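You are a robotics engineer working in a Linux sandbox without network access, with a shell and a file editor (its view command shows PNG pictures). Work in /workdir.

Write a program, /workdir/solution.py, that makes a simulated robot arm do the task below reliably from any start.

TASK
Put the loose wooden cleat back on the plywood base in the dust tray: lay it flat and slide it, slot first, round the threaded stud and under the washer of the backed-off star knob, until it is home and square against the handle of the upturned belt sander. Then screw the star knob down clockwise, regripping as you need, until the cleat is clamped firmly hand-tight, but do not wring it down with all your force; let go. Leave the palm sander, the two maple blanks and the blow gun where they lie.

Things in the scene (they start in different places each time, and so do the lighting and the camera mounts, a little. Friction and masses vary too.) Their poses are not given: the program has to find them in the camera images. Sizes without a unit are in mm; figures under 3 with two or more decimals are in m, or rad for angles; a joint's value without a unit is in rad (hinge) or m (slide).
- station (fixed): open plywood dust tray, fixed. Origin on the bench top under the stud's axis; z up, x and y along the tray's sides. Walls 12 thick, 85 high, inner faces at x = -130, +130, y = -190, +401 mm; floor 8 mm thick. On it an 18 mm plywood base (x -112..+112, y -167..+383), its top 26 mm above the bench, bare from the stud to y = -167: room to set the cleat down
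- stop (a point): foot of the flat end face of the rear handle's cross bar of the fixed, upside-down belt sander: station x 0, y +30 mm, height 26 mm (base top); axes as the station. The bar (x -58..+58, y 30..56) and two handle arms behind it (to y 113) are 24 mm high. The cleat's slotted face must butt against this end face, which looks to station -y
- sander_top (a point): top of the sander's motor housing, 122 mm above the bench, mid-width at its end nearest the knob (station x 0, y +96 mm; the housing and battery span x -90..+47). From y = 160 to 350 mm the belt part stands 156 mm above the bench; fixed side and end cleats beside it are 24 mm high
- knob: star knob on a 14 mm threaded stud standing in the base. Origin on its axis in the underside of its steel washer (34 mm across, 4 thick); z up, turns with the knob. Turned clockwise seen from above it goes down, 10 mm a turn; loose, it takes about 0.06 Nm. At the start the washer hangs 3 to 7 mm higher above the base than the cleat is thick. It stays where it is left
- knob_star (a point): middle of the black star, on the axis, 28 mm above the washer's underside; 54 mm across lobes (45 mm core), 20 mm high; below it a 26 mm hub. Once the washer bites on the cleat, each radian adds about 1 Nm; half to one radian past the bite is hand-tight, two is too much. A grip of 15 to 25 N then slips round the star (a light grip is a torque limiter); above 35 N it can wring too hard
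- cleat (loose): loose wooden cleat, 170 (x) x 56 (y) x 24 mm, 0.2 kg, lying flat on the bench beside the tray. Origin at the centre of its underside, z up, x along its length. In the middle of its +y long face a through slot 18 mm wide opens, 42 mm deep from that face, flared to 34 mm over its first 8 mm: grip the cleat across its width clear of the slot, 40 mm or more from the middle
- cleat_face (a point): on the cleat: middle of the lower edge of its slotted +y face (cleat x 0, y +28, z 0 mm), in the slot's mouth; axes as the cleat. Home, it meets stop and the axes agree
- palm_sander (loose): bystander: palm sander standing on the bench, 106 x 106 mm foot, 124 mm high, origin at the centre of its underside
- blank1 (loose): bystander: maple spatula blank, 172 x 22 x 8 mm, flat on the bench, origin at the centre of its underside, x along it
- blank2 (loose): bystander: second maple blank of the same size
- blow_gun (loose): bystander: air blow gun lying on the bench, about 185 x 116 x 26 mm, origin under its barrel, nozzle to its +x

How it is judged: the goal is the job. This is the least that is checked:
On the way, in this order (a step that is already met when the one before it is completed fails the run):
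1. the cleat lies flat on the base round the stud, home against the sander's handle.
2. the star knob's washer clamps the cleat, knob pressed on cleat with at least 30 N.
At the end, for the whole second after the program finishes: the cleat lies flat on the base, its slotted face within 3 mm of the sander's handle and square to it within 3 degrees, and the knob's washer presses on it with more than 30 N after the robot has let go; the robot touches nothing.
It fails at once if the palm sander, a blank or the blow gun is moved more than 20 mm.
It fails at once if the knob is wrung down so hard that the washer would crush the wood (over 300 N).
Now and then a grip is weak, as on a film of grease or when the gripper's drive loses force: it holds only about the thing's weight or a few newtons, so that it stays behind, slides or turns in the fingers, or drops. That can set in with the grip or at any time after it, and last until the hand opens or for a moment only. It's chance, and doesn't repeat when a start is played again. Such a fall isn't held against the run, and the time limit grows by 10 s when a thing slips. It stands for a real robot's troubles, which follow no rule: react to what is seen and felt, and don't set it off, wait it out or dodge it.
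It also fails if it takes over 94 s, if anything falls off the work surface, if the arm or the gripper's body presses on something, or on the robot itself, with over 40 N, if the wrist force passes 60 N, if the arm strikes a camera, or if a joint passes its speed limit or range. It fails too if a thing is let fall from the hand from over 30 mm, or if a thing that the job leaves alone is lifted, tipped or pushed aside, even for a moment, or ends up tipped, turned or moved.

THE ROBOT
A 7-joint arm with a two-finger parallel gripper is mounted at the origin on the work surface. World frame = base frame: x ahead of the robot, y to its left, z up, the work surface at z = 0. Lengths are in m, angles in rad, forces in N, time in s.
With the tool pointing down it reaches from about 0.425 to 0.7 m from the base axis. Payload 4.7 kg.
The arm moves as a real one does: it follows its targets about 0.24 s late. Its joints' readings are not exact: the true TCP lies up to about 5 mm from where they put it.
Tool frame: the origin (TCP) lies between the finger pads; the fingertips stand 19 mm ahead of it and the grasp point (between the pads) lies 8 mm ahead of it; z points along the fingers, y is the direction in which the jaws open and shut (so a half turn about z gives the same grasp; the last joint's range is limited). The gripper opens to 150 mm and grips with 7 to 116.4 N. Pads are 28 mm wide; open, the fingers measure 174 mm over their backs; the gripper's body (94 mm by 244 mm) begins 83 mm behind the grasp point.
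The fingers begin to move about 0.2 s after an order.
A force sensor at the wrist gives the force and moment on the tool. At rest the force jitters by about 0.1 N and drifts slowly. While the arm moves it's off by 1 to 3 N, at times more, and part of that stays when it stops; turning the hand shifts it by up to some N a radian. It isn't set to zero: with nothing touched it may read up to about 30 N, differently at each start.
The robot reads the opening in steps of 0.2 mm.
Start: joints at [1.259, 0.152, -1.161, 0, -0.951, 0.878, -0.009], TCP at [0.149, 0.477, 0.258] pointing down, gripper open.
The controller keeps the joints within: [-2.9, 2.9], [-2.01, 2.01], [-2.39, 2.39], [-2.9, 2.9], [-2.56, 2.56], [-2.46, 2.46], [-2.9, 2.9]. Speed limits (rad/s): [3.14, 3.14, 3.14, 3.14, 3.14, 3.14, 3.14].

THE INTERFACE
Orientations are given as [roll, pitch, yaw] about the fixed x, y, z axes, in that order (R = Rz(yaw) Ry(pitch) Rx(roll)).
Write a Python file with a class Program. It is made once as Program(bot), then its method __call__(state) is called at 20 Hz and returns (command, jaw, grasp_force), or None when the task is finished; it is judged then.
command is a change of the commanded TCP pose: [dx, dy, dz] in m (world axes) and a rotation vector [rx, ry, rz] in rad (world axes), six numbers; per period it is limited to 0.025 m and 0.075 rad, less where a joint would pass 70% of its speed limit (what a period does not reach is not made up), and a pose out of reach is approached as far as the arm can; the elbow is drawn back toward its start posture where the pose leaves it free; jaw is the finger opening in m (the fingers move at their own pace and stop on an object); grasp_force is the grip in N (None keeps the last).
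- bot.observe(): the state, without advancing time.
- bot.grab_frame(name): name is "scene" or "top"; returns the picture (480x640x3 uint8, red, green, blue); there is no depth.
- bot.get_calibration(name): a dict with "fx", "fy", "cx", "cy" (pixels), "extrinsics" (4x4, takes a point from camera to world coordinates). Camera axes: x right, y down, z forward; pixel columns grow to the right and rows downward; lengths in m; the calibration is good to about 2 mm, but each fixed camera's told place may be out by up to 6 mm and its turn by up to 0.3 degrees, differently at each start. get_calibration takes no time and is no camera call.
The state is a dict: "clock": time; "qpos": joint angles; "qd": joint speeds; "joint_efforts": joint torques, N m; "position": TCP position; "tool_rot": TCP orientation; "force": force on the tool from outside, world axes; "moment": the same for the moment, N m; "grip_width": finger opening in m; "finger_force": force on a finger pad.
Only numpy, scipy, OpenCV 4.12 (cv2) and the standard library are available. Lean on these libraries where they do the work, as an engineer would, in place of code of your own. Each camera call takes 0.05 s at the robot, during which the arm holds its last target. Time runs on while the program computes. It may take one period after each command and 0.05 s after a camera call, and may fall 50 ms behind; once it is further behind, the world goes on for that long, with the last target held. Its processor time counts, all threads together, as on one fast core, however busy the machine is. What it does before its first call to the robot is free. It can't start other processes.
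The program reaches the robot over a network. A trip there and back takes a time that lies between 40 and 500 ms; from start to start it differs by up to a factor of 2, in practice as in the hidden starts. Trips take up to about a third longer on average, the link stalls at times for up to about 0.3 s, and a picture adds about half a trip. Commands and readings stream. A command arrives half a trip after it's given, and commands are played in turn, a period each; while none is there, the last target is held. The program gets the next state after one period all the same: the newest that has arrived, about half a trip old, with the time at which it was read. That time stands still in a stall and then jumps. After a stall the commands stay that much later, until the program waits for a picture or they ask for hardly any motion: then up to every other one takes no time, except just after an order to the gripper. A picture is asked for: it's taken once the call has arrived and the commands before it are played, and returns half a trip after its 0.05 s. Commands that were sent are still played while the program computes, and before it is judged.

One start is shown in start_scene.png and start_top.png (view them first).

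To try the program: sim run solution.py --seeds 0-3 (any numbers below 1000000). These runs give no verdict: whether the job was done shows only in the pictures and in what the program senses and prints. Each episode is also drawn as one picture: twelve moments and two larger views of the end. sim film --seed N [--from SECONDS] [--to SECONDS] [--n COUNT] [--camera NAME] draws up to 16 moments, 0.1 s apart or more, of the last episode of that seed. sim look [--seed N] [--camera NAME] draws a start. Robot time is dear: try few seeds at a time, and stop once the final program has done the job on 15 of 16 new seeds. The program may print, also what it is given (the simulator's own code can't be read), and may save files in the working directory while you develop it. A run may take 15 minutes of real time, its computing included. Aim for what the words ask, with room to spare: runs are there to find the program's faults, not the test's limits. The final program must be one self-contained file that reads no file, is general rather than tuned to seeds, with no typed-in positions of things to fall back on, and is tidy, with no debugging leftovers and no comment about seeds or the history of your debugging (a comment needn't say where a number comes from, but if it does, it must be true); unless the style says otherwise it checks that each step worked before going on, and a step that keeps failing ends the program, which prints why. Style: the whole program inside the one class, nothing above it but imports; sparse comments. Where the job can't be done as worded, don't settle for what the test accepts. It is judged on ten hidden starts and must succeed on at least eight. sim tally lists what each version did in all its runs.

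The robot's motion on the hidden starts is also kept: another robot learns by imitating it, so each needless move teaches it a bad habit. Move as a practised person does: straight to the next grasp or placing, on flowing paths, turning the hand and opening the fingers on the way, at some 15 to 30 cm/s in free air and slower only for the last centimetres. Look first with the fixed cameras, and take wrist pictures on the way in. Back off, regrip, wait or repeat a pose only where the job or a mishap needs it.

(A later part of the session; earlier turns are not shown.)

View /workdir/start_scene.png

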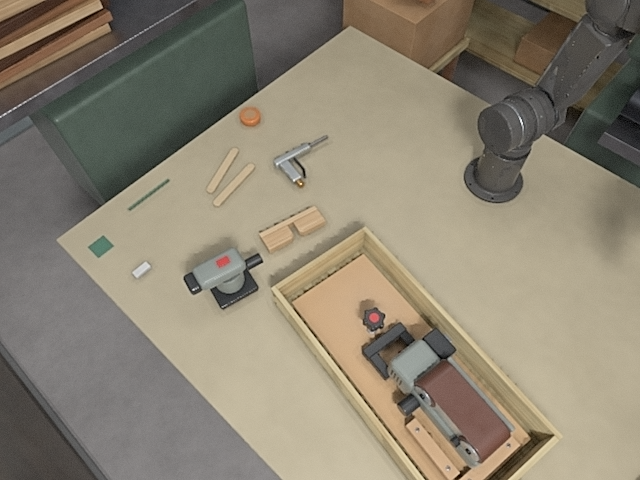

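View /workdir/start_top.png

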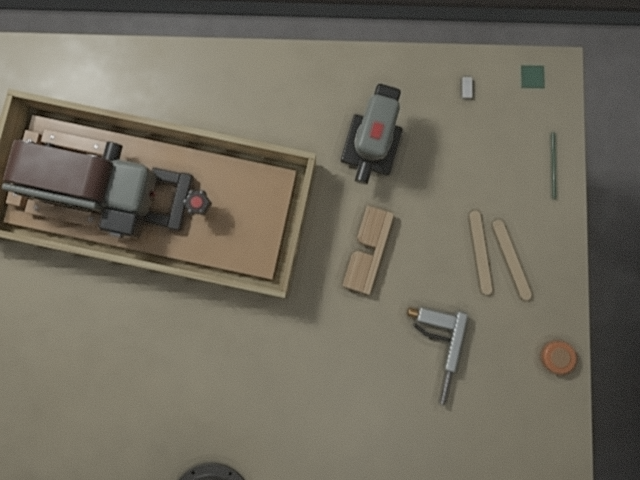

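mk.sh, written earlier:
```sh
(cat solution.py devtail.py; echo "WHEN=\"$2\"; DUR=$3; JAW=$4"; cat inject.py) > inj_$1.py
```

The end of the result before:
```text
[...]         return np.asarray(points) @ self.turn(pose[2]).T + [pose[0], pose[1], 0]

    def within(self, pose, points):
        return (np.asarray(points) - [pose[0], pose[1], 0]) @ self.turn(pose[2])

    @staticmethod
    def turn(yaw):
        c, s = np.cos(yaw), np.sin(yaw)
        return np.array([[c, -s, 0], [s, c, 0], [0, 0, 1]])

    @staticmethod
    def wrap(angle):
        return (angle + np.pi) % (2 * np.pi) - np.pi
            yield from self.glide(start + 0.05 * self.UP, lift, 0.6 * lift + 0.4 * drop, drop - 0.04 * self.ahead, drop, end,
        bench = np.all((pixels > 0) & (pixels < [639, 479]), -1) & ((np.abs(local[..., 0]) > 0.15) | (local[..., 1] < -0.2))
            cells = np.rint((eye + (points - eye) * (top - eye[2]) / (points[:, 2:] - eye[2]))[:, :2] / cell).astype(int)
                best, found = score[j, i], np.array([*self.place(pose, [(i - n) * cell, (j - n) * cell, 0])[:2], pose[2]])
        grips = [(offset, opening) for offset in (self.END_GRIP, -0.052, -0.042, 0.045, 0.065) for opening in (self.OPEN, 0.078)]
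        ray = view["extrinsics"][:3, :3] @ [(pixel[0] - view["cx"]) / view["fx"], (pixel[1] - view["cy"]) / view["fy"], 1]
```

```bash
cd /workdir && cat -n solution.py
```

```bash
cd /workdir && cat devtail.py; cat mk.sh; ls; sim tally
```

```text
     1	import cv2
     2	import numpy as np
     3	from scipy import ndimage, optimize
     4	from scipy.interpolate import BSpline
     5	
     6	
     7	class Program:
     8	    """Seats the cleat round the stud and screws the star knob down on it.
     9	
    10	    Poses of things are (x, y, yaw); hand poses are (x, y, z, yaw) with the tool pointing down.
    11	    The steps are generators that yield once per control period.
    12	    """
    13	
    14	    DT = 0.05
    15	    START = (0.149, 0.477, 0.258, -1.874)
    16	    TIP = 0.019
    17	    BASE, THICK, WALL, STAR, CAP = 0.026, 0.024, 0.085, 0.083, 0.094
    18	    OUTLINE = np.array([(-85, -28), (85, -28), (85, 28), (17, 28), (9, 20), (9, -14), (-9, -14),
    19	                        (-9, 20), (-17, 28), (-85, 28), (-85, -28)]) / 1000
    20	    RING = np.array([(np.cos(a), np.sin(a), 0) for a in np.radians(np.arange(0, 360, 5))])
    21	    UP = np.array([0, 0, 1.0, 0])
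    22	    RUNWAY, WASHER, HOME = -0.098, -0.048, 0.002  # station y of the cleat's centre
    23	    END_GRIP = -0.079  # this far out, the leading finger passes beside the handle's bar
    24	    GRIP_Z = 0.008
    25	    CLEAT_GRIP = 36
    26	    OPEN = 0.09
    27	    WIND = 2.65
    28	    PAST_BITE = 0.72
    29	
    30	    class Mishap(Exception):
    31	        pass
    32	
    33	    def __init__(self, bot):
    34	        self.bot = bot
    35	        self.goal = np.array(self.START)
    36	        self.sent = self.goal.copy()
    37	        self.jaw, self.grip = 0.15, self.CLEAT_GRIP
    38	        self.shift = {"top": 0, "scene": 0}
    39	        self.recent, self.free_air = [], []
    40	        self.steps = self.job()
    41	
    42	    def __call__(self, state):
    43	        self.read(state)
    44	        self.recent = [*self.recent[-9:], np.array([self.hand[3], *state["force"], *state["moment"]])]
    45	        try:
    46	            next(self.steps)
    47	        except StopIteration:
    48	            return None
    49	        except self.Mishap as why:
    50	            print("Stopped:", why)
    51	            return None
    52	        step = self.goal - self.sent
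    53	        step /= max(1, np.linalg.norm(step[:3]) / 0.018, abs(step[3]) / 0.072)
    54	        self.sent += step
    55	        return [*step[:3], 0, 0, step[3]], self.jaw, self.grip
    56	
    57	    def read(self, state):
    58	        self.state = state
    59	        self.hand = np.array([*state["position"], self.sent[3] + self.wrap(state["tool_rot"][2] - self.sent[3])])
    60	
    61	    # The job
    62	
    63	    def job(self):
    64	        view = self.survey()
    65	        for attempt in range(4):
    66	            if attempt:
    67	                yield from self.stand_clear()
    68	                view = self.look("top")
    69	            cleat, floor = self.find_cleat(view)
    70	            offset, opening = self.choose_grip(view, cleat, floor)
    71	            try:
    72	                yield from self.pick(cleat, floor, offset, opening)
    73	                yield from self.carry(floor, offset)
    74	                knob = yield from self.seat(offset)
    75	                break
    76	            except self.Mishap as why:
    77	                print("Mishap:", why)
    78	                yield from self.let_go()
    79	        else:
    80	            raise self.Mishap("the cleat could not be seated")
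    81	        yield from self.tighten(knob)
    82	
    83	    def pick(self, cleat, floor, offset, opening):
    84	        self.jaw, self.grip = opening, self.CLEAT_GRIP
    85	        self.held = np.array([offset, 0, -np.pi])
    86	        grasp = self.holding(cleat, floor)
    87	        short = np.array([*(self.goal - grasp)[:2], 0, 0])
    88	        short /= np.linalg.norm(short)
    89	        above = grasp + (0.16 - floor) * self.UP + 0.016 * short
    90	        yield from self.glide(*self.swing(above), above, grasp + 0.08 * self.UP + 0.006 * short, grasp,
    91	                              accel=0.45, watch=self.watch_empty)
    92	        yield from self.settle(0.005, self.watch_empty)
    93	        self.jaw = 0.04
    94	        yield from self.wait(0.2, self.watch_empty)
    95	        self.fit_bias()
    96	        yield from self.close(0.056)
    97	
    98	    def carry(self, floor, offset):
    99	        start = self.goal.copy()
   100	        end = self.holding(self.on_runway(self.RUNWAY), self.BASE + (0.005 if offset == self.END_GRIP else 0.001))
   101	        if floor:
   102	            back = min(end @ self.ahead - start @ self.ahead, 0) * self.ahead
   103	            yield from self.glide(start + 0.001 * self.UP + back, end, speed=0.08, watch=self.watch_held)
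   104	            return
   105	        # Drawing the cleat in as it rises keeps its far end off whatever stands behind it.
   106	        lift = start - 0.025 * np.array([*start[:2], 0, 0]) / np.linalg.norm(start[:2])
   107	        drop = end - 0.03 * self.ahead
   108	        lift[2] = drop[2] = start[2] + self.WALL + 0.03
   109	
   110	        levers = []
   111	
   112	        def watch():
   113	            """A cleat that is held level loads the wrist with the moment of its 2 N about the jaws' axis."""
   114	            self.watch_held()
   115	            if self.state["finger_force"] < 0.5 * self.grip:
   116	                raise self.Mishap("the grip has gone weak")
   117	            if self.hand[2] > start[2] + 0.03 and self.short_of_tray():
   118	                levers.append(np.sign(offset) * self.load(6)[3:] @ self.turn(self.hand[3])[:, 1])
   119	                if levers[-1] < max(2 * abs(offset) - 0.09, np.median(levers) - 0.09):
   120	                    raise self.Mishap("the cleat is turning in the fingers")
   121	
   122	        try:
   123	            yield from self.glide(start + 0.05 * self.UP, lift, 0.6 * lift + 0.4 * drop, drop - 0.04 * self.ahead, drop, end,
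   124	                                  speed=0.25, accel=0.4, creep=0.01, watch=watch)
   125	        except self.Mishap:
   126	            if self.gripping():
   127	                yield from self.lay_down(start if self.short_of_tray() else end)
   128	            raise
   129	
   130	    def lay_down(self, spot):
   131	        """Lowers a slipped cleat in a light grip, in which it pivots flat."""
   132	        self.goal = self.hand.copy()
   133	        height = max(min(self.hand[2], spot[2] + 0.1), spot[2] + 0.02)
   134	        yield from self.glide([*spot[:2], height, spot[3]], speed=0.15, watch=self.watch_grip)
   135	        yield from self.settle(0.02, self.watch_grip)
   136	        self.grip = 18
   137	        yield from self.glide(spot + 0.003 * self.UP, speed=0.07, accel=0.2, watch=self.watch_held)
   138	        yield from self.settle(0.004, self.watch_held)
   139	
   140	    def let_go(self):
   141	        self.goal = self.hand + (0 if self.gripping() else 0.03) * self.UP
   142	        self.jaw = max(self.jaw, 0.075)
   143	        yield from self.release()
   144	
   145	    def stand_clear(self):
   146	        bearing = np.arctan2(self.station[1], self.station[0]) + 0.6
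   147	        away = np.array([0.52 * np.cos(bearing), 0.52 * np.sin(bearing), 0.24, bearing - np.pi])
   148	        yield from self.glide(self.goal + 0.06 * self.UP, [*self.goal[:2], 0.24, self.goal[3]], away, creep=0.01)
   149	        yield from self.settle(0.03)
   150	
   151	    def seat(self, offset):
   152	        """Slides the cleat home and returns the hand pose for the knob, as corrected by the touch on the handle."""
   153	        if offset != self.END_GRIP:
   154	            yield from self.shift_grip(self.END_GRIP - offset)
   155	        for _ in range(3):
   156	            yield from self.sight_held()
   157	            short = yield from self.slide()
   158	            if short < 0.007:
   159	                knob = self.holding(self.on_runway(self.HOME), 0)
   160	                miss = (self.hand - knob) @ self.ahead + self.held[1]
   161	                self.jaw = self.OPEN
   162	                yield from self.release()
   163	                if self.is_home():
   164	                    return np.array([*self.station[:2], self.STAR + 0.008, 0]) + miss * self.ahead
   165	                yield from self.close(0.056)
   166	            print("The cleat is not home, %.0f mm short by touch" % (1000 * short))
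   167	            yield from self.glide(self.goal + (self.RUNWAY + 0.01 - self.HOME + short) * self.ahead, speed=0.08)
   168	            if short >= 0.007:
   169	                finger_on_bar = short < 0.018
   170	                yield from self.shift_grip(-0.006 * finger_on_bar)
   171	        raise self.Mishap("the cleat does not go home")
   172	
   173	    def sight_held(self):
   174	        for _ in range(30):
   175	            sinking = self.hand[2] - self.goal[2] > 0.0035
   176	            if not sinking and np.linalg.norm((self.hand - self.goal)[:2]) < 0.007 and abs(self.state["qd"][0]) < 0.07:
   177	                break
   178	            self.goal += 0.0006 * self.ahead * sinking
   179	            yield from self.wait(self.DT, self.watch_held)
   180	        self.tare(3)
   181	        cleat = self.sight(max(self.hand[2] - self.TIP - self.GRIP_Z, self.BASE), 0.28)
   182	        if cleat is None:
   183	            raise self.Mishap("the cleat does not lie in the hand as it should")
   184	        old = self.held
   185	        self.held = np.array([*self.within(cleat, self.hand[:3])[:2], self.hand[3] - cleat[2]])
   186	
   187	    def slide(self):
   188	        """Slides until the cleat is stopped and returns how far short of home that is."""
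   189	        home = self.holding(self.on_runway(self.HOME), self.BASE + 0.001)
   190	        y = first = self.HOME + (self.goal - home) @ self.ahead
   191	        askew = self.goal - home - (y - self.HOME) * self.ahead
   192	        hover, askew[2], v = askew[2], 0, 0.02
   193	        # The joints' friction makes the hand dip as it sets off, so the cleat comes down only before the washer.
   194	        stations = [first, (2 * first + self.WASHER) / 3, self.WASHER - 0.004]
   195	        for _ in range(120):
   196	            reached = self.HOME + (self.hand - home) @ self.ahead
   197	            # The flare needs a firmer push to guide the stud in than the handle needs to be felt.
   198	            if reached > self.HOME + 0.008 or -self.load()[:3] @ self.ahead[:3] > (6 if reached > -0.016 else 13):
   199	                break
   200	            v = min(v + 0.012, np.interp(y, [-0.045, -0.03, -0.01, 0], [0.075, 0.048, 0.048, 0.02]))
   201	            y += v * self.DT
   202	            self.goal += v * self.DT * self.ahead - 0.25 * askew
   203	            self.goal[2] = home[2] + np.interp(y, stations, [hover, 0.003, 0])
   204	            askew *= 0.75
   205	            self.give(self.turn(self.station[2])[:, 0])
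   206	            yield from self.wait(self.DT, self.watch_grip)
   207	        self.goal += ((self.hand - self.goal) @ self.ahead - 0.001) * self.ahead
   208	        yield
   209	        return self.HOME - reached
   210	
   211	    def is_home(self):
   212	        cleat = self.sight(self.BASE, 0.2)
   213	        if cleat is None:
   214	            raise self.Mishap("the cleat is not to be seen by the handle")
   215	        gaps = self.HOME - self.within(self.station, self.place(cleat, [[0, 0, 0], [0.058, 0, 0]]))[:, 1]
   216	        return gaps.max() < 0.0025
   217	
   218	    def shift_grip(self, distance):
   219	        yield from self.settle(0.008)
   220	        self.jaw = 0.076
   221	        yield from self.release()
   222	        self.goal[2] = self.BASE + self.GRIP_Z + self.TIP
   223	        yield from self.glide(self.goal + [*(distance * self.turn(self.station[2])[:, 0]), 0], speed=0.1)
   224	        yield from self.settle(0.006)
   225	        self.held[0] += distance
   226	        yield from self.close(0.056)
   227	
   228	    def tighten(self, knob):
   229	        # Wound back this far, the wrist can run the knob down in one stroke.
   230	        knob[3] = np.arctan2(knob[1], knob[0]) - np.pi + self.WIND
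   231	        clear = knob + 0.04 * self.UP
   232	        rise = np.array([*self.goal[:2], clear[2], self.goal[3] + 0.3])
   233	        yield from self.glide(self.goal + 0.03 * self.UP, rise, clear - [0, 0, 0, 1.3], clear - [0, 0, 0, 0.5], knob,
   234	                              watch=self.watch_empty)
   235	        yield from self.settle(0.008, self.watch_empty)
   236	        for grip in (22, 25, 28, 30, 30):
   237	            self.grip, self.jaw = grip, 0.04
   238	            yield from self.wait(0.2, self.watch_empty)
   239	            self.fit_bias()
   240	            torque = yield from self.stroke()
   241	            self.jaw = self.OPEN
   242	            yield from self.release()
   243	            if torque > 0.6:
   244	                yield from self.glide(self.goal + 0.07 * self.UP, speed=0.2)
   245	                yield from self.settle(0.015)
   246	                return
   247	            print("Regripping the knob at %.2f Nm" % torque)
   248	            yaw = min(knob[3], self.goal[3] + 2) if torque > 0.3 else knob[3]
   249	            yield from self.glide([*knob[:2], knob[2] - 0.003, yaw], watch=self.watch_empty)
   250	            yield from self.settle(0.008, self.watch_empty)
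   251	        raise self.Mishap("the knob does not come tight")
   252	
   253	    def stroke(self):
   254	        """Turns the knob until it is tight, slips or the wrist runs out; returns the torque that it took."""
   255	        yield from self.close(0.051, self.centre)
   256	        rate, peak, bite = 0, 0, -np.inf
   257	        width, rattle = self.state["grip_width"], 0
   258	        for _ in range(200):
   259	            torque = self.load(2)[5]
   260	            peak = max(peak, torque)
   261	            if torque > 0.2:
   262	                bite = max(bite, self.hand[3] + (torque - 0.06) / 1.5)
   263	            elif peak < 0.35:
   264	                bite = -np.inf
   265	            end = max(bite - self.PAST_BITE, self.hand[3] - (2.83 - self.state["qpos"][6]))
   266	            # Lobes that run past the pads work the fingers in and out.
   267	            if abs(self.state["grip_width"] - width) > 0.001:
   268	                rattle, width = rattle + abs(self.state["grip_width"] - width), self.state["grip_width"]
   269	            if self.hand[3] < end + 0.04 or rattle > 0.008 or self.state["finger_force"] < 0.4 * self.grip:
   270	                break
   271	            rate = min(rate + 0.15, 1.2)
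   272	            step = np.clip(max(end, self.hand[3] - 0.65) - self.goal[3], -rate * self.DT, 0)
   273	            self.goal += [0, 0, step * 0.01 / (2 * np.pi), step]
   274	            self.centre()
   275	            yield
   276	        return peak
   277	
   278	    # Motion
   279	
   280	    def on_runway(self, y):
< truncated lines 281-391 >
...elf, count):
   392	        data = np.array(self.recent[-count:])
   393	        return np.mean(data[:, 1:] - np.real(np.exp(1j * data[:, :1]) * self.turning_bias), 0)
   394	
   395	    def tare(self, count):
   396	        self.zero = self.steady(count)
   397	
   398	    def load(self, count=1):
   399	        return self.steady(count) - self.zero
   400	
   401	    # Vision
   402	
   403	    def survey(self):
   404	        views = {name: self.look(name) for name in ("top", "scene")}
   405	        found = {name: self.find_station(view) for name, view in views.items()}
   406	        top, scene = found["top"], found["scene"]
   407	        scene[2] = top[2] + self.wrap(scene[2] - top[2])
   408	        if np.linalg.norm((top - scene) * [1, 1, 0.5]) > 0.03:
   409	            raise self.Mishap("the cameras disagree on where the tray is")
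   410	        self.station = (top + scene) / 2
   411	        self.ahead = np.array([*self.turn(self.station[2])[:, 1], 0])
   412	        self.first = views
   413	        self.shift = {name: np.array([*(self.station - pose)[:2], 0]) for name, pose in found.items()}
   414	        for name, view in views.items():
   415	            view["eye"] = view["eye"] + self.shift[name]
   416	        return views["top"]
   417	
   418	    def look(self, name):
   419	        rgb = cv2.GaussianBlur(self.bot.grab_frame(name).astype(np.float32), (0, 0), 0.6)
   420	        r, g, b = cv2.split(cv2.log(rgb + 6))
   421	        camera = self.bot.get_calibration(name)
   422	        eye = camera["extrinsics"][:3, 3] + self.shift[name]
   423	        return dict(camera, name=name, eye=eye, light=(r + g + b) / 3, red=r - g, warm=r - b)
   424	
   425	    def find_knob(self, view):
   426	        red = view["red"]
   427	        spot = cv2.GaussianBlur(red, (0, 0), 2.5) - cv2.GaussianBlur(red, (0, 0), 7)
   428	        best, found = 0.1, None
   429	        for v, u in np.argwhere((spot == cv2.dilate(spot, np.ones((15, 15)))) & (spot > 0.12)):
   430	            weight = np.clip(cv2.getRectSubPix(red, (19, 19), (float(u), float(v))) / red[v, u] - 0.5, 0, 0.2)
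   431	            down, right = np.array(ndimage.center_of_mass(weight + 1e-9)) - 9
   432	            p = self.unproject(view, (u + right, v + down), self.CAP)
   433	            score = min(np.percentile(self.sample(view, channel, p + 0.005 * self.RING)
   434	                                      - self.sample(view, channel, p + 0.018 * self.RING), 25)
   435	                        for channel in ("red", "light"))
   436	            if score > best:
   437	                best, found = score, p
   438	        if found is None:
   439	            raise self.Mishap("the knob's red cap is not to be seen")
   440	        return found
   441	
   442	    def find_station(self, view):
   443	        knob = self.find_knob(view)
   444	        rims = [self.trace([(-x, 0.2), (-x, y), (x, y), (x, 0.2)], z, 0.008)
   445	                for x, y, z in ((0.142, -0.202, self.WALL), (0.130, -0.190, self.WALL), (0.112, -0.167, self.BASE))]
   446	        points, normals = (np.vstack(part) for part in zip(*rims))
   447	        edges = np.vstack([points, points]), np.vstack([normals, -normals]), np.ones(2 * len(points))
   448	        bar = self.trace([(-0.05, 0.045), (0.05, 0.045)], self.BASE + self.THICK, 0.004)[0]
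   449	        poses = [np.array([knob[0], knob[1], yaw]) for yaw in np.radians(np.arange(-180, 180, 1.5))]
   450	        poses.sort(key=lambda pose: self.sample(view, "warm", self.place(pose, bar)).mean())
   451	        pose = max(poses[:40], key=lambda pose: self.contrast(view, pose, edges, 0.004))
   452	        pose = self.refine(view, pose, edges)[0]
   453	        # The side walls fix x as well as the knob does; along the tray the knob is the nearer mark.
   454	        return np.array([*self.place(pose, self.within(pose, knob) * [0.5, 1, 0])[:2], pose[2]])
   455	
   456	    def find_cleat(self, view):
   457	        """The cleat's pose and the height of what it lies on."""
   458	        cleat, floor = None, self.BASE
   459	        if view is not self.first["top"]:
   460	            cleat = self.find_in_tray(view, self.on_runway(-0.08), floor, 0.09, np.arange(-180, 180, 5), 0.25)
   461	        if cleat is None:
   462	            cleat, floor = self.find_on_bench(view), 0
   463	        if cleat is None:
   464	            raise self.Mishap("the cleat is not to be seen lying flat on the bench or on the base")
   465	        stud = self.within(cleat, [*self.station[:2], 0])
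   466	        if abs(stud[0]) < 0.02 and -0.028 < stud[1] < 0.01 and np.cos(cleat[2] - self.station[2]) < 0:
   467	            cleat[2] += np.pi  # the knob hides the slot
   468	        cleat[2] = self.station[2] + self.wrap(cleat[2] - self.station[2])
   469	        if abs(np.arctan2(cleat[1], cleat[0]) - cleat[2]) > 2.7:
   470	            raise self.Mishap("the cleat is turned further than the wrist can turn it back")
   471	        return cleat, floor
   472	
   473	    def find_on_bench(self, view):
   474	        cell = 0.004
   475	        x, y = np.meshgrid(np.arange(0.2, 0.8, cell), np.arange(-0.65, 0.4, cell))
   476	        grid = np.stack([x, y, np.full_like(x, self.THICK / 2)], -1)
   477	        pixels, local = self.project(view, grid), self.within(self.station, grid)
   478	        bench = np.all((pixels > 0) & (pixels < [639, 479]), -1) & ((np.abs(local[..., 0]) > 0.15) | (local[..., 1] < -0.2))
   479	        red = self.sample(view, "red", grid)
   480	        red -= np.median(red[bench])
   481	        wood = (np.clip(red, 0, 0.1) * (bench & (red < 0.3))).astype(np.float32)
   482	        patch = np.stack(np.meshgrid(*[np.arange(-28, 29) * cell] * 2), -1)
   483	        found = []
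   484	        for yaw in np.radians(np.arange(-90, 90, 6)):
   485	            size = np.abs(patch @ self.turn(yaw)[:2, :2])
   486	            inner = np.all(size < [0.085, 0.028], -1)
   487	            rim = np.all(size < [0.100, 0.045], -1) & ~inner
   488	            match = cv2.filter2D(wood, -1, inner / inner.sum() - rim / rim.sum())
   489	            k = np.unravel_index(match.argmax(), match.shape)
   490	            found.append((match[k], x[k], y[k], yaw))
   491	        match, *pose = max(found)
   492	        if match < 0.028:
   493	            return None
   494	        fits = [self.refine(view, p, self.cleat_edges(view, p, 0)) for p in pose + np.array([[0, 0, 0], [0, 0, np.pi]])]
   495	        pose, score = max(fits, key=lambda fit: fit[1])
   496	        return pose if score > 0.28 else None
   497	
   498	    def sight(self, floor, least):
   499	        """The pose of the cleat in or by the hand, as the scene camera sees it."""
   500	        view = self.look("scene")
   501	        self.read(self.bot.observe())
   502	        yaw = self.hand[3] - self.held[2]
   503	        guess = [*self.place([*self.hand[:2], yaw], [*-self.held[:2], 0])[:2], yaw]
   504	        return self.find_in_tray(view, guess, floor, 0.014, np.arange(-6, 7, 2), least)
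   505	
   506	    def find_in_tray(self, view, guess, floor, span, turns, least):
   507	        """Wood on wood: looks for the cleat's outline among the edges that the first picture did not have."""
   508	        cell, top = 0.002, floor + self.THICK
   509	        n = round(span / cell)
   510	        x, y = np.meshgrid(np.arange(-n - 55, n + 56) * cell, np.arange(-n - 25, n + 26) * cell)
   511	        plane = np.stack([x, y, np.full_like(x, top)], -1)
   512	        outline = self.trace(self.OUTLINE, top, 0.004)
   513	        best, found = 0, None
   514	        for turn in np.radians(turns):
   515	            pose = guess + np.array([0, 0, turn])
   516	            grid = self.place(pose, plane)
   517	            fresh = np.maximum(self.wood_edges(view, grid) - self.wood_edges(self.first[view["name"]], grid), 0)
   518	            points, normals, weights = self.cleat_edges(view, pose, floor, outline)
   519	            eye = self.within(pose, view["eye"])
   520	            cells = np.rint((eye + (points - eye) * (top - eye[2]) / (points[:, 2:] - eye[2]))[:, :2] / cell).astype(int)
   521	            sides = np.argmax(np.hstack([normals[:, 1::-1], -normals[:, 1::-1]]), 1)
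   522	            score = np.average([fresh[side, j + 25:j + 26 + 2 * n, i + 55:i + 56 + 2 * n]
   523	                                for (i, j), side in zip(cells, sides)], 0, weights)
   524	            j, i = np.unravel_index(score.argmax(), score.shape)
   525	            if score[j, i] > best:
   526	                best, found = score[j, i], np.array([*self.place(pose, [(i - n) * cell, (j - n) * cell, 0])[:2], pose[2]])
   527	        if best < least:
   528	            return None
   529	        points, normals, weights = self.cleat_edges(view, found, floor)
   530	        wood = self.sample(view, "red", self.place(found, [points + 0.004 * normals, points - 0.004 * normals]))
   531	        wood = (wood.min(0) > 0.07) & (wood.max(0) < 0.4)
   532	        return self.refine(view, found, (points, normals, weights * wood), [0.0015])[0]
   533	
   534	    def wood_edges(self, view, grid):
   535	        light, red = self.sample(view, "light", grid), self.sample(view, "red", grid)
   536	        wood = cv2.erode(((red > 0.07) & (red < 0.4)).astype(np.uint8), np.ones((3, 3)))
   537	        light, red = 2 * np.array(np.gradient(light)), 2 * np.array(np.gradient(red))
   538	        return wood * np.vstack([self.edge_score(-light, red), self.edge_score(light, red)])
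   539	
   540	    def choose_grip(self, view, cleat, floor):
   541	        """The first grip (place along the cleat, opening) with room round the fingers, or else the roomiest."""
   542	        cell = 0.002
   543	        x, y = np.meshgrid(np.arange(-0.14, 0.14, cell), np.arange(-0.1, 0.1, cell))
   544	        grid = self.place(cleat, np.stack([x, y, np.full_like(x, floor + 0.015)], -1))
   545	        u, v = np.moveaxis(self.within(self.station, grid)[..., :2], -1, 0)
   546	        if floor:
   547	            blocked = (np.abs(u) > 0.12) | (v < -0.18) | (np.hypot(u, v) < 0.03) | ((np.abs(u) < 0.058) & (v > 0.03))
   548	        else:
   549	            red, warm = self.sample(view, "red", grid), self.sample(view, "warm", grid)
   550	            strange = np.hypot(red - np.median(red), warm - np.median(warm)) > 0.09
   551	            strange &= (np.abs(x) > 0.094) | (np.abs(y) > 0.037)
   552	            blocked = ndimage.binary_opening(strange, np.ones((3, 3))) | ((np.abs(u) < 0.157) & (v > -0.217))
   553	        distance = ndimage.distance_transform_edt(~blocked) * cell if blocked.any() else np.ones_like(x)
   554	        grips = [(offset, opening) for offset in (self.END_GRIP, -0.052, -0.042, 0.045, 0.065) for opening in (self.OPEN, 0.078)]
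   555	        room = [min(distance[(np.abs(x - offset) < 0.014) & (np.abs(y) < opening / 2 + 0.012)].min(), 0.012)
   556	                for offset, opening in grips]
   557	        if max(room) < 0.003:
   558	            raise self.Mishap("there is no room for the fingers beside the cleat")
   559	        return grips[np.argmax(room)]
   560	
   561	    def cleat_edges(self, view, pose, floor, outline=None):
   562	        """Points, outward normals and weights along the top face's rim and the foot of the sides in view."""
   563	        points, normals = outline or self.trace(self.OUTLINE, floor + self.THICK, 0.003)
   564	        crease = np.sum(normals * (self.within(pose, view["eye"]) - points), 1) > 0.1
   565	        slot = np.abs(points[:, 0]) < 0.017
   566	        weights = np.where(crease, 0.4, 1 + slot)
   567	        foot = crease & ~slot
   568	        return (np.vstack([points, points[foot] - [0, 0, self.THICK]]), np.vstack([normals, normals[foot]]),
   569	                np.r_[weights, np.full(foot.sum(), 0.6)])
   570	
   571	    def refine(self, view, pose, edges, reaches=(0.003, 0.0015)):
   572	        for reach in reaches:
   573	            simplex = pose + np.vstack([np.zeros(3), np.diag([reach, reach, 10 * reach])])
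   574	            fit = optimize.minimize(lambda p: -self.contrast(view, p, edges, reach), pose, method="Nelder-Mead",
   575	                                    options=dict(initial_simplex=simplex, xatol=2e-4, fatol=1e-3, maxfev=90))
   576	            pose = fit.x
   577	        return pose, -fit.fun
   578	
   579	    def contrast(self, view, pose, edges, reach):
   580	        points, normals, weights = edges
   581	        sides = self.place(pose, [points + reach * normals, points - reach * normals])
   582	        light, red = self.sample(view, "light", sides), self.sample(view, "red", sides)
   583	        return self.edge_score(light[1] - light[0], red[1] - red[0]) @ weights / len(weights)
   584	
   585	    @staticmethod
   586	    def edge_score(light, red):
   587	        """Saturates for strong edges and favours those that are brighter on the inside."""
   588	        step = np.hypot(light, 3 * red) * np.where(light > 0, 1, 0.3)
   589	        return step / (step + 0.25)
   590	
   591	    def sample(self, view, channel, points):
   592	        pixels = self.project(view, points)
   593	        return ndimage.map_coordinates(view[channel], [pixels[..., 1], pixels[..., 0]], order=1, mode="nearest")
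   594	
   595	    # Geometry
   596	
   597	    @staticmethod
   598	    def trace(corners, z, spacing):
   599	        points, normals = [], []
   600	        for a, b in zip(corners[:-1], corners[1:]):
   601	            a, b = np.array([*a, z]), np.array([*b, z])
   602	            length = np.linalg.norm(b - a)
   603	            n = max(int(length / spacing), 1)
   604	            points += [a + (b - a) * (k + 0.5) / n for k in range(n)]
   605	            normals += [np.cross(b - a, [0, 0, 1]) / length] * n
   606	        return np.array(points), np.array(normals)
   607	
   608	    @staticmethod
   609	    def project(view, points):
   610	        q = (points - view["eye"]) @ view["extrinsics"][:3, :3]
   611	        return q[..., :2] / q[..., 2:] * [view["fx"], view["fy"]] + [view["cx"], view["cy"]]
   612	
   613	    @staticmethod
   614	    def unproject(view, pixel, z):
   615	        ray = view["extrinsics"][:3, :3] @ [(pixel[0] - view["cx"]) / view["fx"], (pixel[1] - view["cy"]) / view["fy"], 1]
   616	        return view["eye"] + ray * (z - view["eye"][2]) / ray[2]
   617	
   618	    def place(self, pose, points):
   619	        return np.asarray(points) @ self.turn(pose[2]).T + [pose[0], pose[1], 0]
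   620	
   621	    def within(self, pose, points):
   622	        return (np.asarray(points) - [pose[0], pose[1], 0]) @ self.turn(pose[2])
   623	
   624	    @staticmethod
   625	    def turn(yaw):
   626	        c, s = np.cos(yaw), np.sin(yaw)
   627	        return np.array([[c, -s, 0], [s, c, 0], [0, 0, 1]])
   628	
   629	    @staticmethod
   630	    def wrap(angle):
   631	        return (angle + np.pi) % (2 * np.pi) - np.pi
```

```text

np.set_printoptions(precision=1,suppress=True)
import pickle, time, traceback
Base = Program
class Spy:
    def __init__(s, bot, owner): s.bot, s.owner = bot, owner
    def observe(s): return s.bot.observe()
    def get_calibration(s, n): return s.bot.get_calibration(n)
    def grab_frame(s, n):
        im = s.bot.grab_frame(n); o = s.owner
        o.pics[('%s%d' % (o.tag, len(o.pics)) if o.tag != 'start' else 'start', n)] = (im, s.bot.get_calibration(n), o.state)
        return im
class Program(Base):
    def __init__(s, bot):
        s.log, s.pics, s.tag = [], {}, 'start'
        Base.__init__(s, Spy(bot, s))
    def __call__(s, state):
        try: r = Base.__call__(s, state)
        except Exception: traceback.print_exc(); print(traceback.format_exc()); r = None
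        s.log.append(dict(state, goal=s.sent.copy(), jaw=s.jaw, grip=s.grip, tag=s.tag, load=s.load() if hasattr(s, 'zero') else np.zeros(6)))
        if r is None:
            s.tag = 'end'; s.look('scene'); v = s.look('top')
            try:
                c = s.find_in_tray(v, s.on_runway(0.0), s.BASE, 0.03, np.arange(-6, 7, 2), .2)
                print('FINAL', (s.within(s.station, [*c[:2], 0])[:2]*1e3).round(1), np.degrees(c[2]-s.station[2]).round(1))
            except Exception as e: print('FINAL none')
            name = 'data/r_%d.pkl' % (time.time() * 1000 % 1e8)
            pickle.dump((s.log, s.pics, dict(station=getattr(s,'station',None), shift=getattr(s,'shift',None))), open(name, 'wb')); print(name)
        return r
    def job(s):
        try: yield from Base.job(s)
        except s.Mishap as e: print('MISHAP', e); return
        print('done at', s.state['clock']); s.tag='away'
        yield from s.glide(s.goal+[0,0,.04,0], s.goal+[-.08,-.3,.06,0],speed=.4,accel=1)
        yield from s.wait(.4)
    def slide(s):
        s.tag='slide'; r = yield from Base.slide(s); s.tag='home'; print('held',(s.held+[.079,0,np.pi])*[1e3,1e3,57.3],'short %.1f'%(r*1e3)); return r
    def stroke(s):
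        s.tag='turn'; r = yield from Base.stroke(s); s.tag='open'; print('peak %.2f q7 %.2f'%(r,s.state['qpos'][6])); return r
def _tag(name,t):
    f = getattr(Base, name)
    def g(s, *a, **k):
        s.tag = t
        return (yield from f(s, *a, **k))
    setattr(Program, name, g)
for n,t in dict(pick='pick',carry='carry',lay_down='lay',let_go='letgo',stand_clear='clear',sight_held='sight',shift_grip='shift',tighten='wind').items(): _tag(n,t)
(cat solution.py devtail.py; echo "WHEN=\"$2\"; DUR=$3; JAW=$4"; cat inject.py) > inj_$1.py
data
dev.py
devtail.py
exp.py
exp_body.py
inj_a.py
inj_b.py
inj_c.py
inj_d.py
inject.py
mk.sh
mont.py
off.py
ortho.py
pics
probe.py
pv.py
show.py
solution.py
start_scene.png
start_top.png
stats_.py
t1.py
t10.py
t11.py
t12.py
t13.py
t2.py
t3.py
t4.py
t5.py
t6.py
t7.py
t8.py
t9.py
vis.py
versions 1-3: 21 runs
version 4, dev.py: 1 runs, on seeds 0; peak wrist force 24 N, highest fall 0 mm, largest shift of a thing to be left alone 0 mm
version 5, dev.py: 4 runs, on seeds 0-3; peak wrist force 24 N, highest fall 0 mm, largest shift of a thing to be left alone 0 mm
version 6, dev.py: 4 runs, on seeds 0-3; peak wrist force 24 N, highest fall 0 mm, largest shift of a thing to be left alone 0 mm
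version 7, dev.py: 6 runs, on seeds 4-9; peak wrist force 27 N, highest fall 0 mm, largest shift of a thing to be left alone 0 mm
version 8, inj_a.py: 1 runs, on seeds 10; peak wrist force 8 N, highest fall 1 mm, largest shift of a thing to be left alone 0 mm
version 9, inj_b.py: 1 runs, on seeds 11; peak wrist force 61 N, highest fall 26 mm, largest shift of a thing to be left alone 0 mm
version 10, inj_c.py: 1 runs, on seeds 12; peak wrist force 60 N, highest fall 24 mm, largest shift of a thing to be left alone 0 mm
version 11, inj_d.py: 1 runs, on seeds 13; peak wrist force 0 N, highest fall 0 mm, largest shift of a thing to be left alone 0 mm
version 12, inj_a.py: 1 runs, on seeds 14; peak wrist force 63 N, highest fall 13 mm, largest shift of a thing to be left alone 0 mm
version 13, inj_d.py: 1 runs, on seeds 13; peak wrist force 18 N, highest fall 0 mm, largest shift of a thing to be left alone 0 mm
version 14, inj_b.py: 1 runs, on seeds 11; peak wrist force 17 N, highest fall 26 mm, largest shift of a thing to be left alone 0 mm
version 15, inj_c.py: 1 runs, on seeds 12; peak wrist force 48 N, highest fall 25 mm, largest shift of a thing to be left alone 0 mm
The program as it stands hasn't run.
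```

```bash
cd /workdir && sed -n 278,400p solution.py
```

```text
    # Motion

    def on_runway(self, y):
        return np.array([*self.place(self.station, [0, y, 0])[:2], self.station[2]])

    def holding(self, cleat, floor):
        """The hand pose at which the held cleat has the given pose and height."""
        return np.array([*self.place(cleat, [*self.held[:2], floor + self.GRIP_Z + self.TIP]), cleat[2] + self.held[2]])

    def short_of_tray(self):
        return self.within(self.station, self.hand[:3])[1] < -0.19

    def swing(self, end):
        """Waypoints on an arc about the robot's base, high enough to clear the belt sander."""
        a, b = (np.array([np.hypot(*p[:2]), np.arctan2(p[1], p[0]), p[2], p[3]]) for p in (self.goal, end))
        points = np.linspace(a, b, int(abs(b[1] - a[1]) / 0.35) + 2)[1:-1]
        return [np.array([r * np.cos(t), r * np.sin(t), max(z, 0.215), yaw]) for r, t, z, yaw in points]

    def glide(self, *points, speed=0.28, accel=0.5, creep=0, watch=None):
        scale = np.array([1, 1, 1, 0.2])
        controls = np.array([self.goal, *points]) * scale
        k = min(2, len(points))
        knots = np.r_[[0] * k, np.linspace(0, 1, len(controls) - k + 1), [1] * k]
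        path = BSpline(knots, controls, k)(np.linspace(0, 1, 300))
        length = np.r_[0, np.cumsum(np.linalg.norm(np.diff(path, axis=0), axis=1))]
        done = v = 0
        while done < length[-1] - 1e-6:
            v = min(v + accel * self.DT, speed if done >= creep else 0.035, np.sqrt(2 * accel * (length[-1] - done)))
            done += v * self.DT
            self.goal = np.array([np.interp(done, length, axis) for axis in path.T]) / scale
            yield from self.wait(self.DT, watch)

    def wait(self, seconds, watch=None):
        for _ in range(round(seconds / self.DT)):
            yield
            if watch:
                watch()

    def settle(self, within, watch=None):
        for _ in range(30):
            if np.linalg.norm((self.goal - self.hand) * [1, 1, 1, 0.1]) < within:
                return
            yield from self.wait(self.DT, watch)

    def close(self, width, watch=None):
        for _ in range(3):
            self.jaw, last, still = 0.04, np.inf, 0
            for _ in range(30):
                yield from self.wait(self.DT, watch)
                now, firm = self.state["grip_width"], self.state["finger_force"] > 0.6 * self.grip
                still = still + 1 if now < width + 0.007 and abs(now - last) < 0.0005 else 0
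                last = now
                if still >= (1 if firm else 8):
                    break
            if abs(now - width) > 0.007:
                raise self.Mishap("the fingers closed to %.0f mm instead of %.0f" % (1000 * now, 1000 * width))
            if firm:
                return
            print("The grip is weak; gripping again")
            self.jaw = 0.075
            yield from self.release()
        raise self.Mishap("the grip stays weak")

    def release(self):
        for _ in range(40):
            if self.state["grip_width"] > 0.062 and self.state["finger_force"] < 1:
                return
            yield
        print("The fingers are slow to open")

    # Touch

    def give(self, axis):
        """Moves the goal to where the force along axis lets go."""
        force = self.load()[:3] @ axis
        if abs(force) > 3.5:
            axis = axis * np.sign(force)
            gap = (self.hand - self.goal)[:3] @ axis + 0.0002 * (abs(force) - 3.5)
            self.goal[:3] += 0.4 * max(gap, 0) * axis

    def centre(self):
        force = self.load()[:3] * [1, 1, 0]
        self.give(force / (np.linalg.norm(force) + 1e-9))
        self.give(self.UP[:3])

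    def gripping(self):
        return self.jaw < 0.05 < self.state["grip_width"]

    def watch_empty(self):
        if np.linalg.norm(self.recent[-1][1:4] - self.recent[-min(5, len(self.recent))][1:4]) > 20:
            raise self.Mishap("the open hand has run into something")
        self.free_air.append(self.recent[-1])

    def watch_grip(self):
        if not self.gripping():
            raise self.Mishap("the cleat has left the fingers")

    def watch_held(self):
        self.watch_grip()
        if np.linalg.norm(self.load(2)[:3]) > 16:
            raise self.Mishap("the cleat has run into something")

    def fit_bias(self):
        """Part of the sensor's offset turns with the hand, so it is fitted against yaw."""
        data = np.array(self.free_air)
        yaw = data[:, 0]
        spin = np.stack([yaw ** 0, np.exp(1j * yaw)], 1)
        force, moment = np.linalg.lstsq(spin, data[:, [1, 4]] + 1j * data[:, [2, 5]], rcond=None)[0][1]
        waves = np.stack([yaw ** 0, np.cos(yaw), np.sin(yaw)], 1)
        twist = np.linalg.lstsq(waves, data[:, 6], rcond=None)[0][1:] @ [1, -1j]
        self.turning_bias = np.array([force, -1j * force, 0, moment, -1j * moment, twist])
        self.tare(3)

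    def steady(self, count):
        data = np.array(self.recent[-count:])
        return np.mean(data[:, 1:] - np.real(np.exp(1j * data[:, :1]) * self.turning_bias), 0)

    def tare(self, count):
        self.zero = self.steady(count)

    def load(self, count=1):
        return self.steady(count) - self.zero
```

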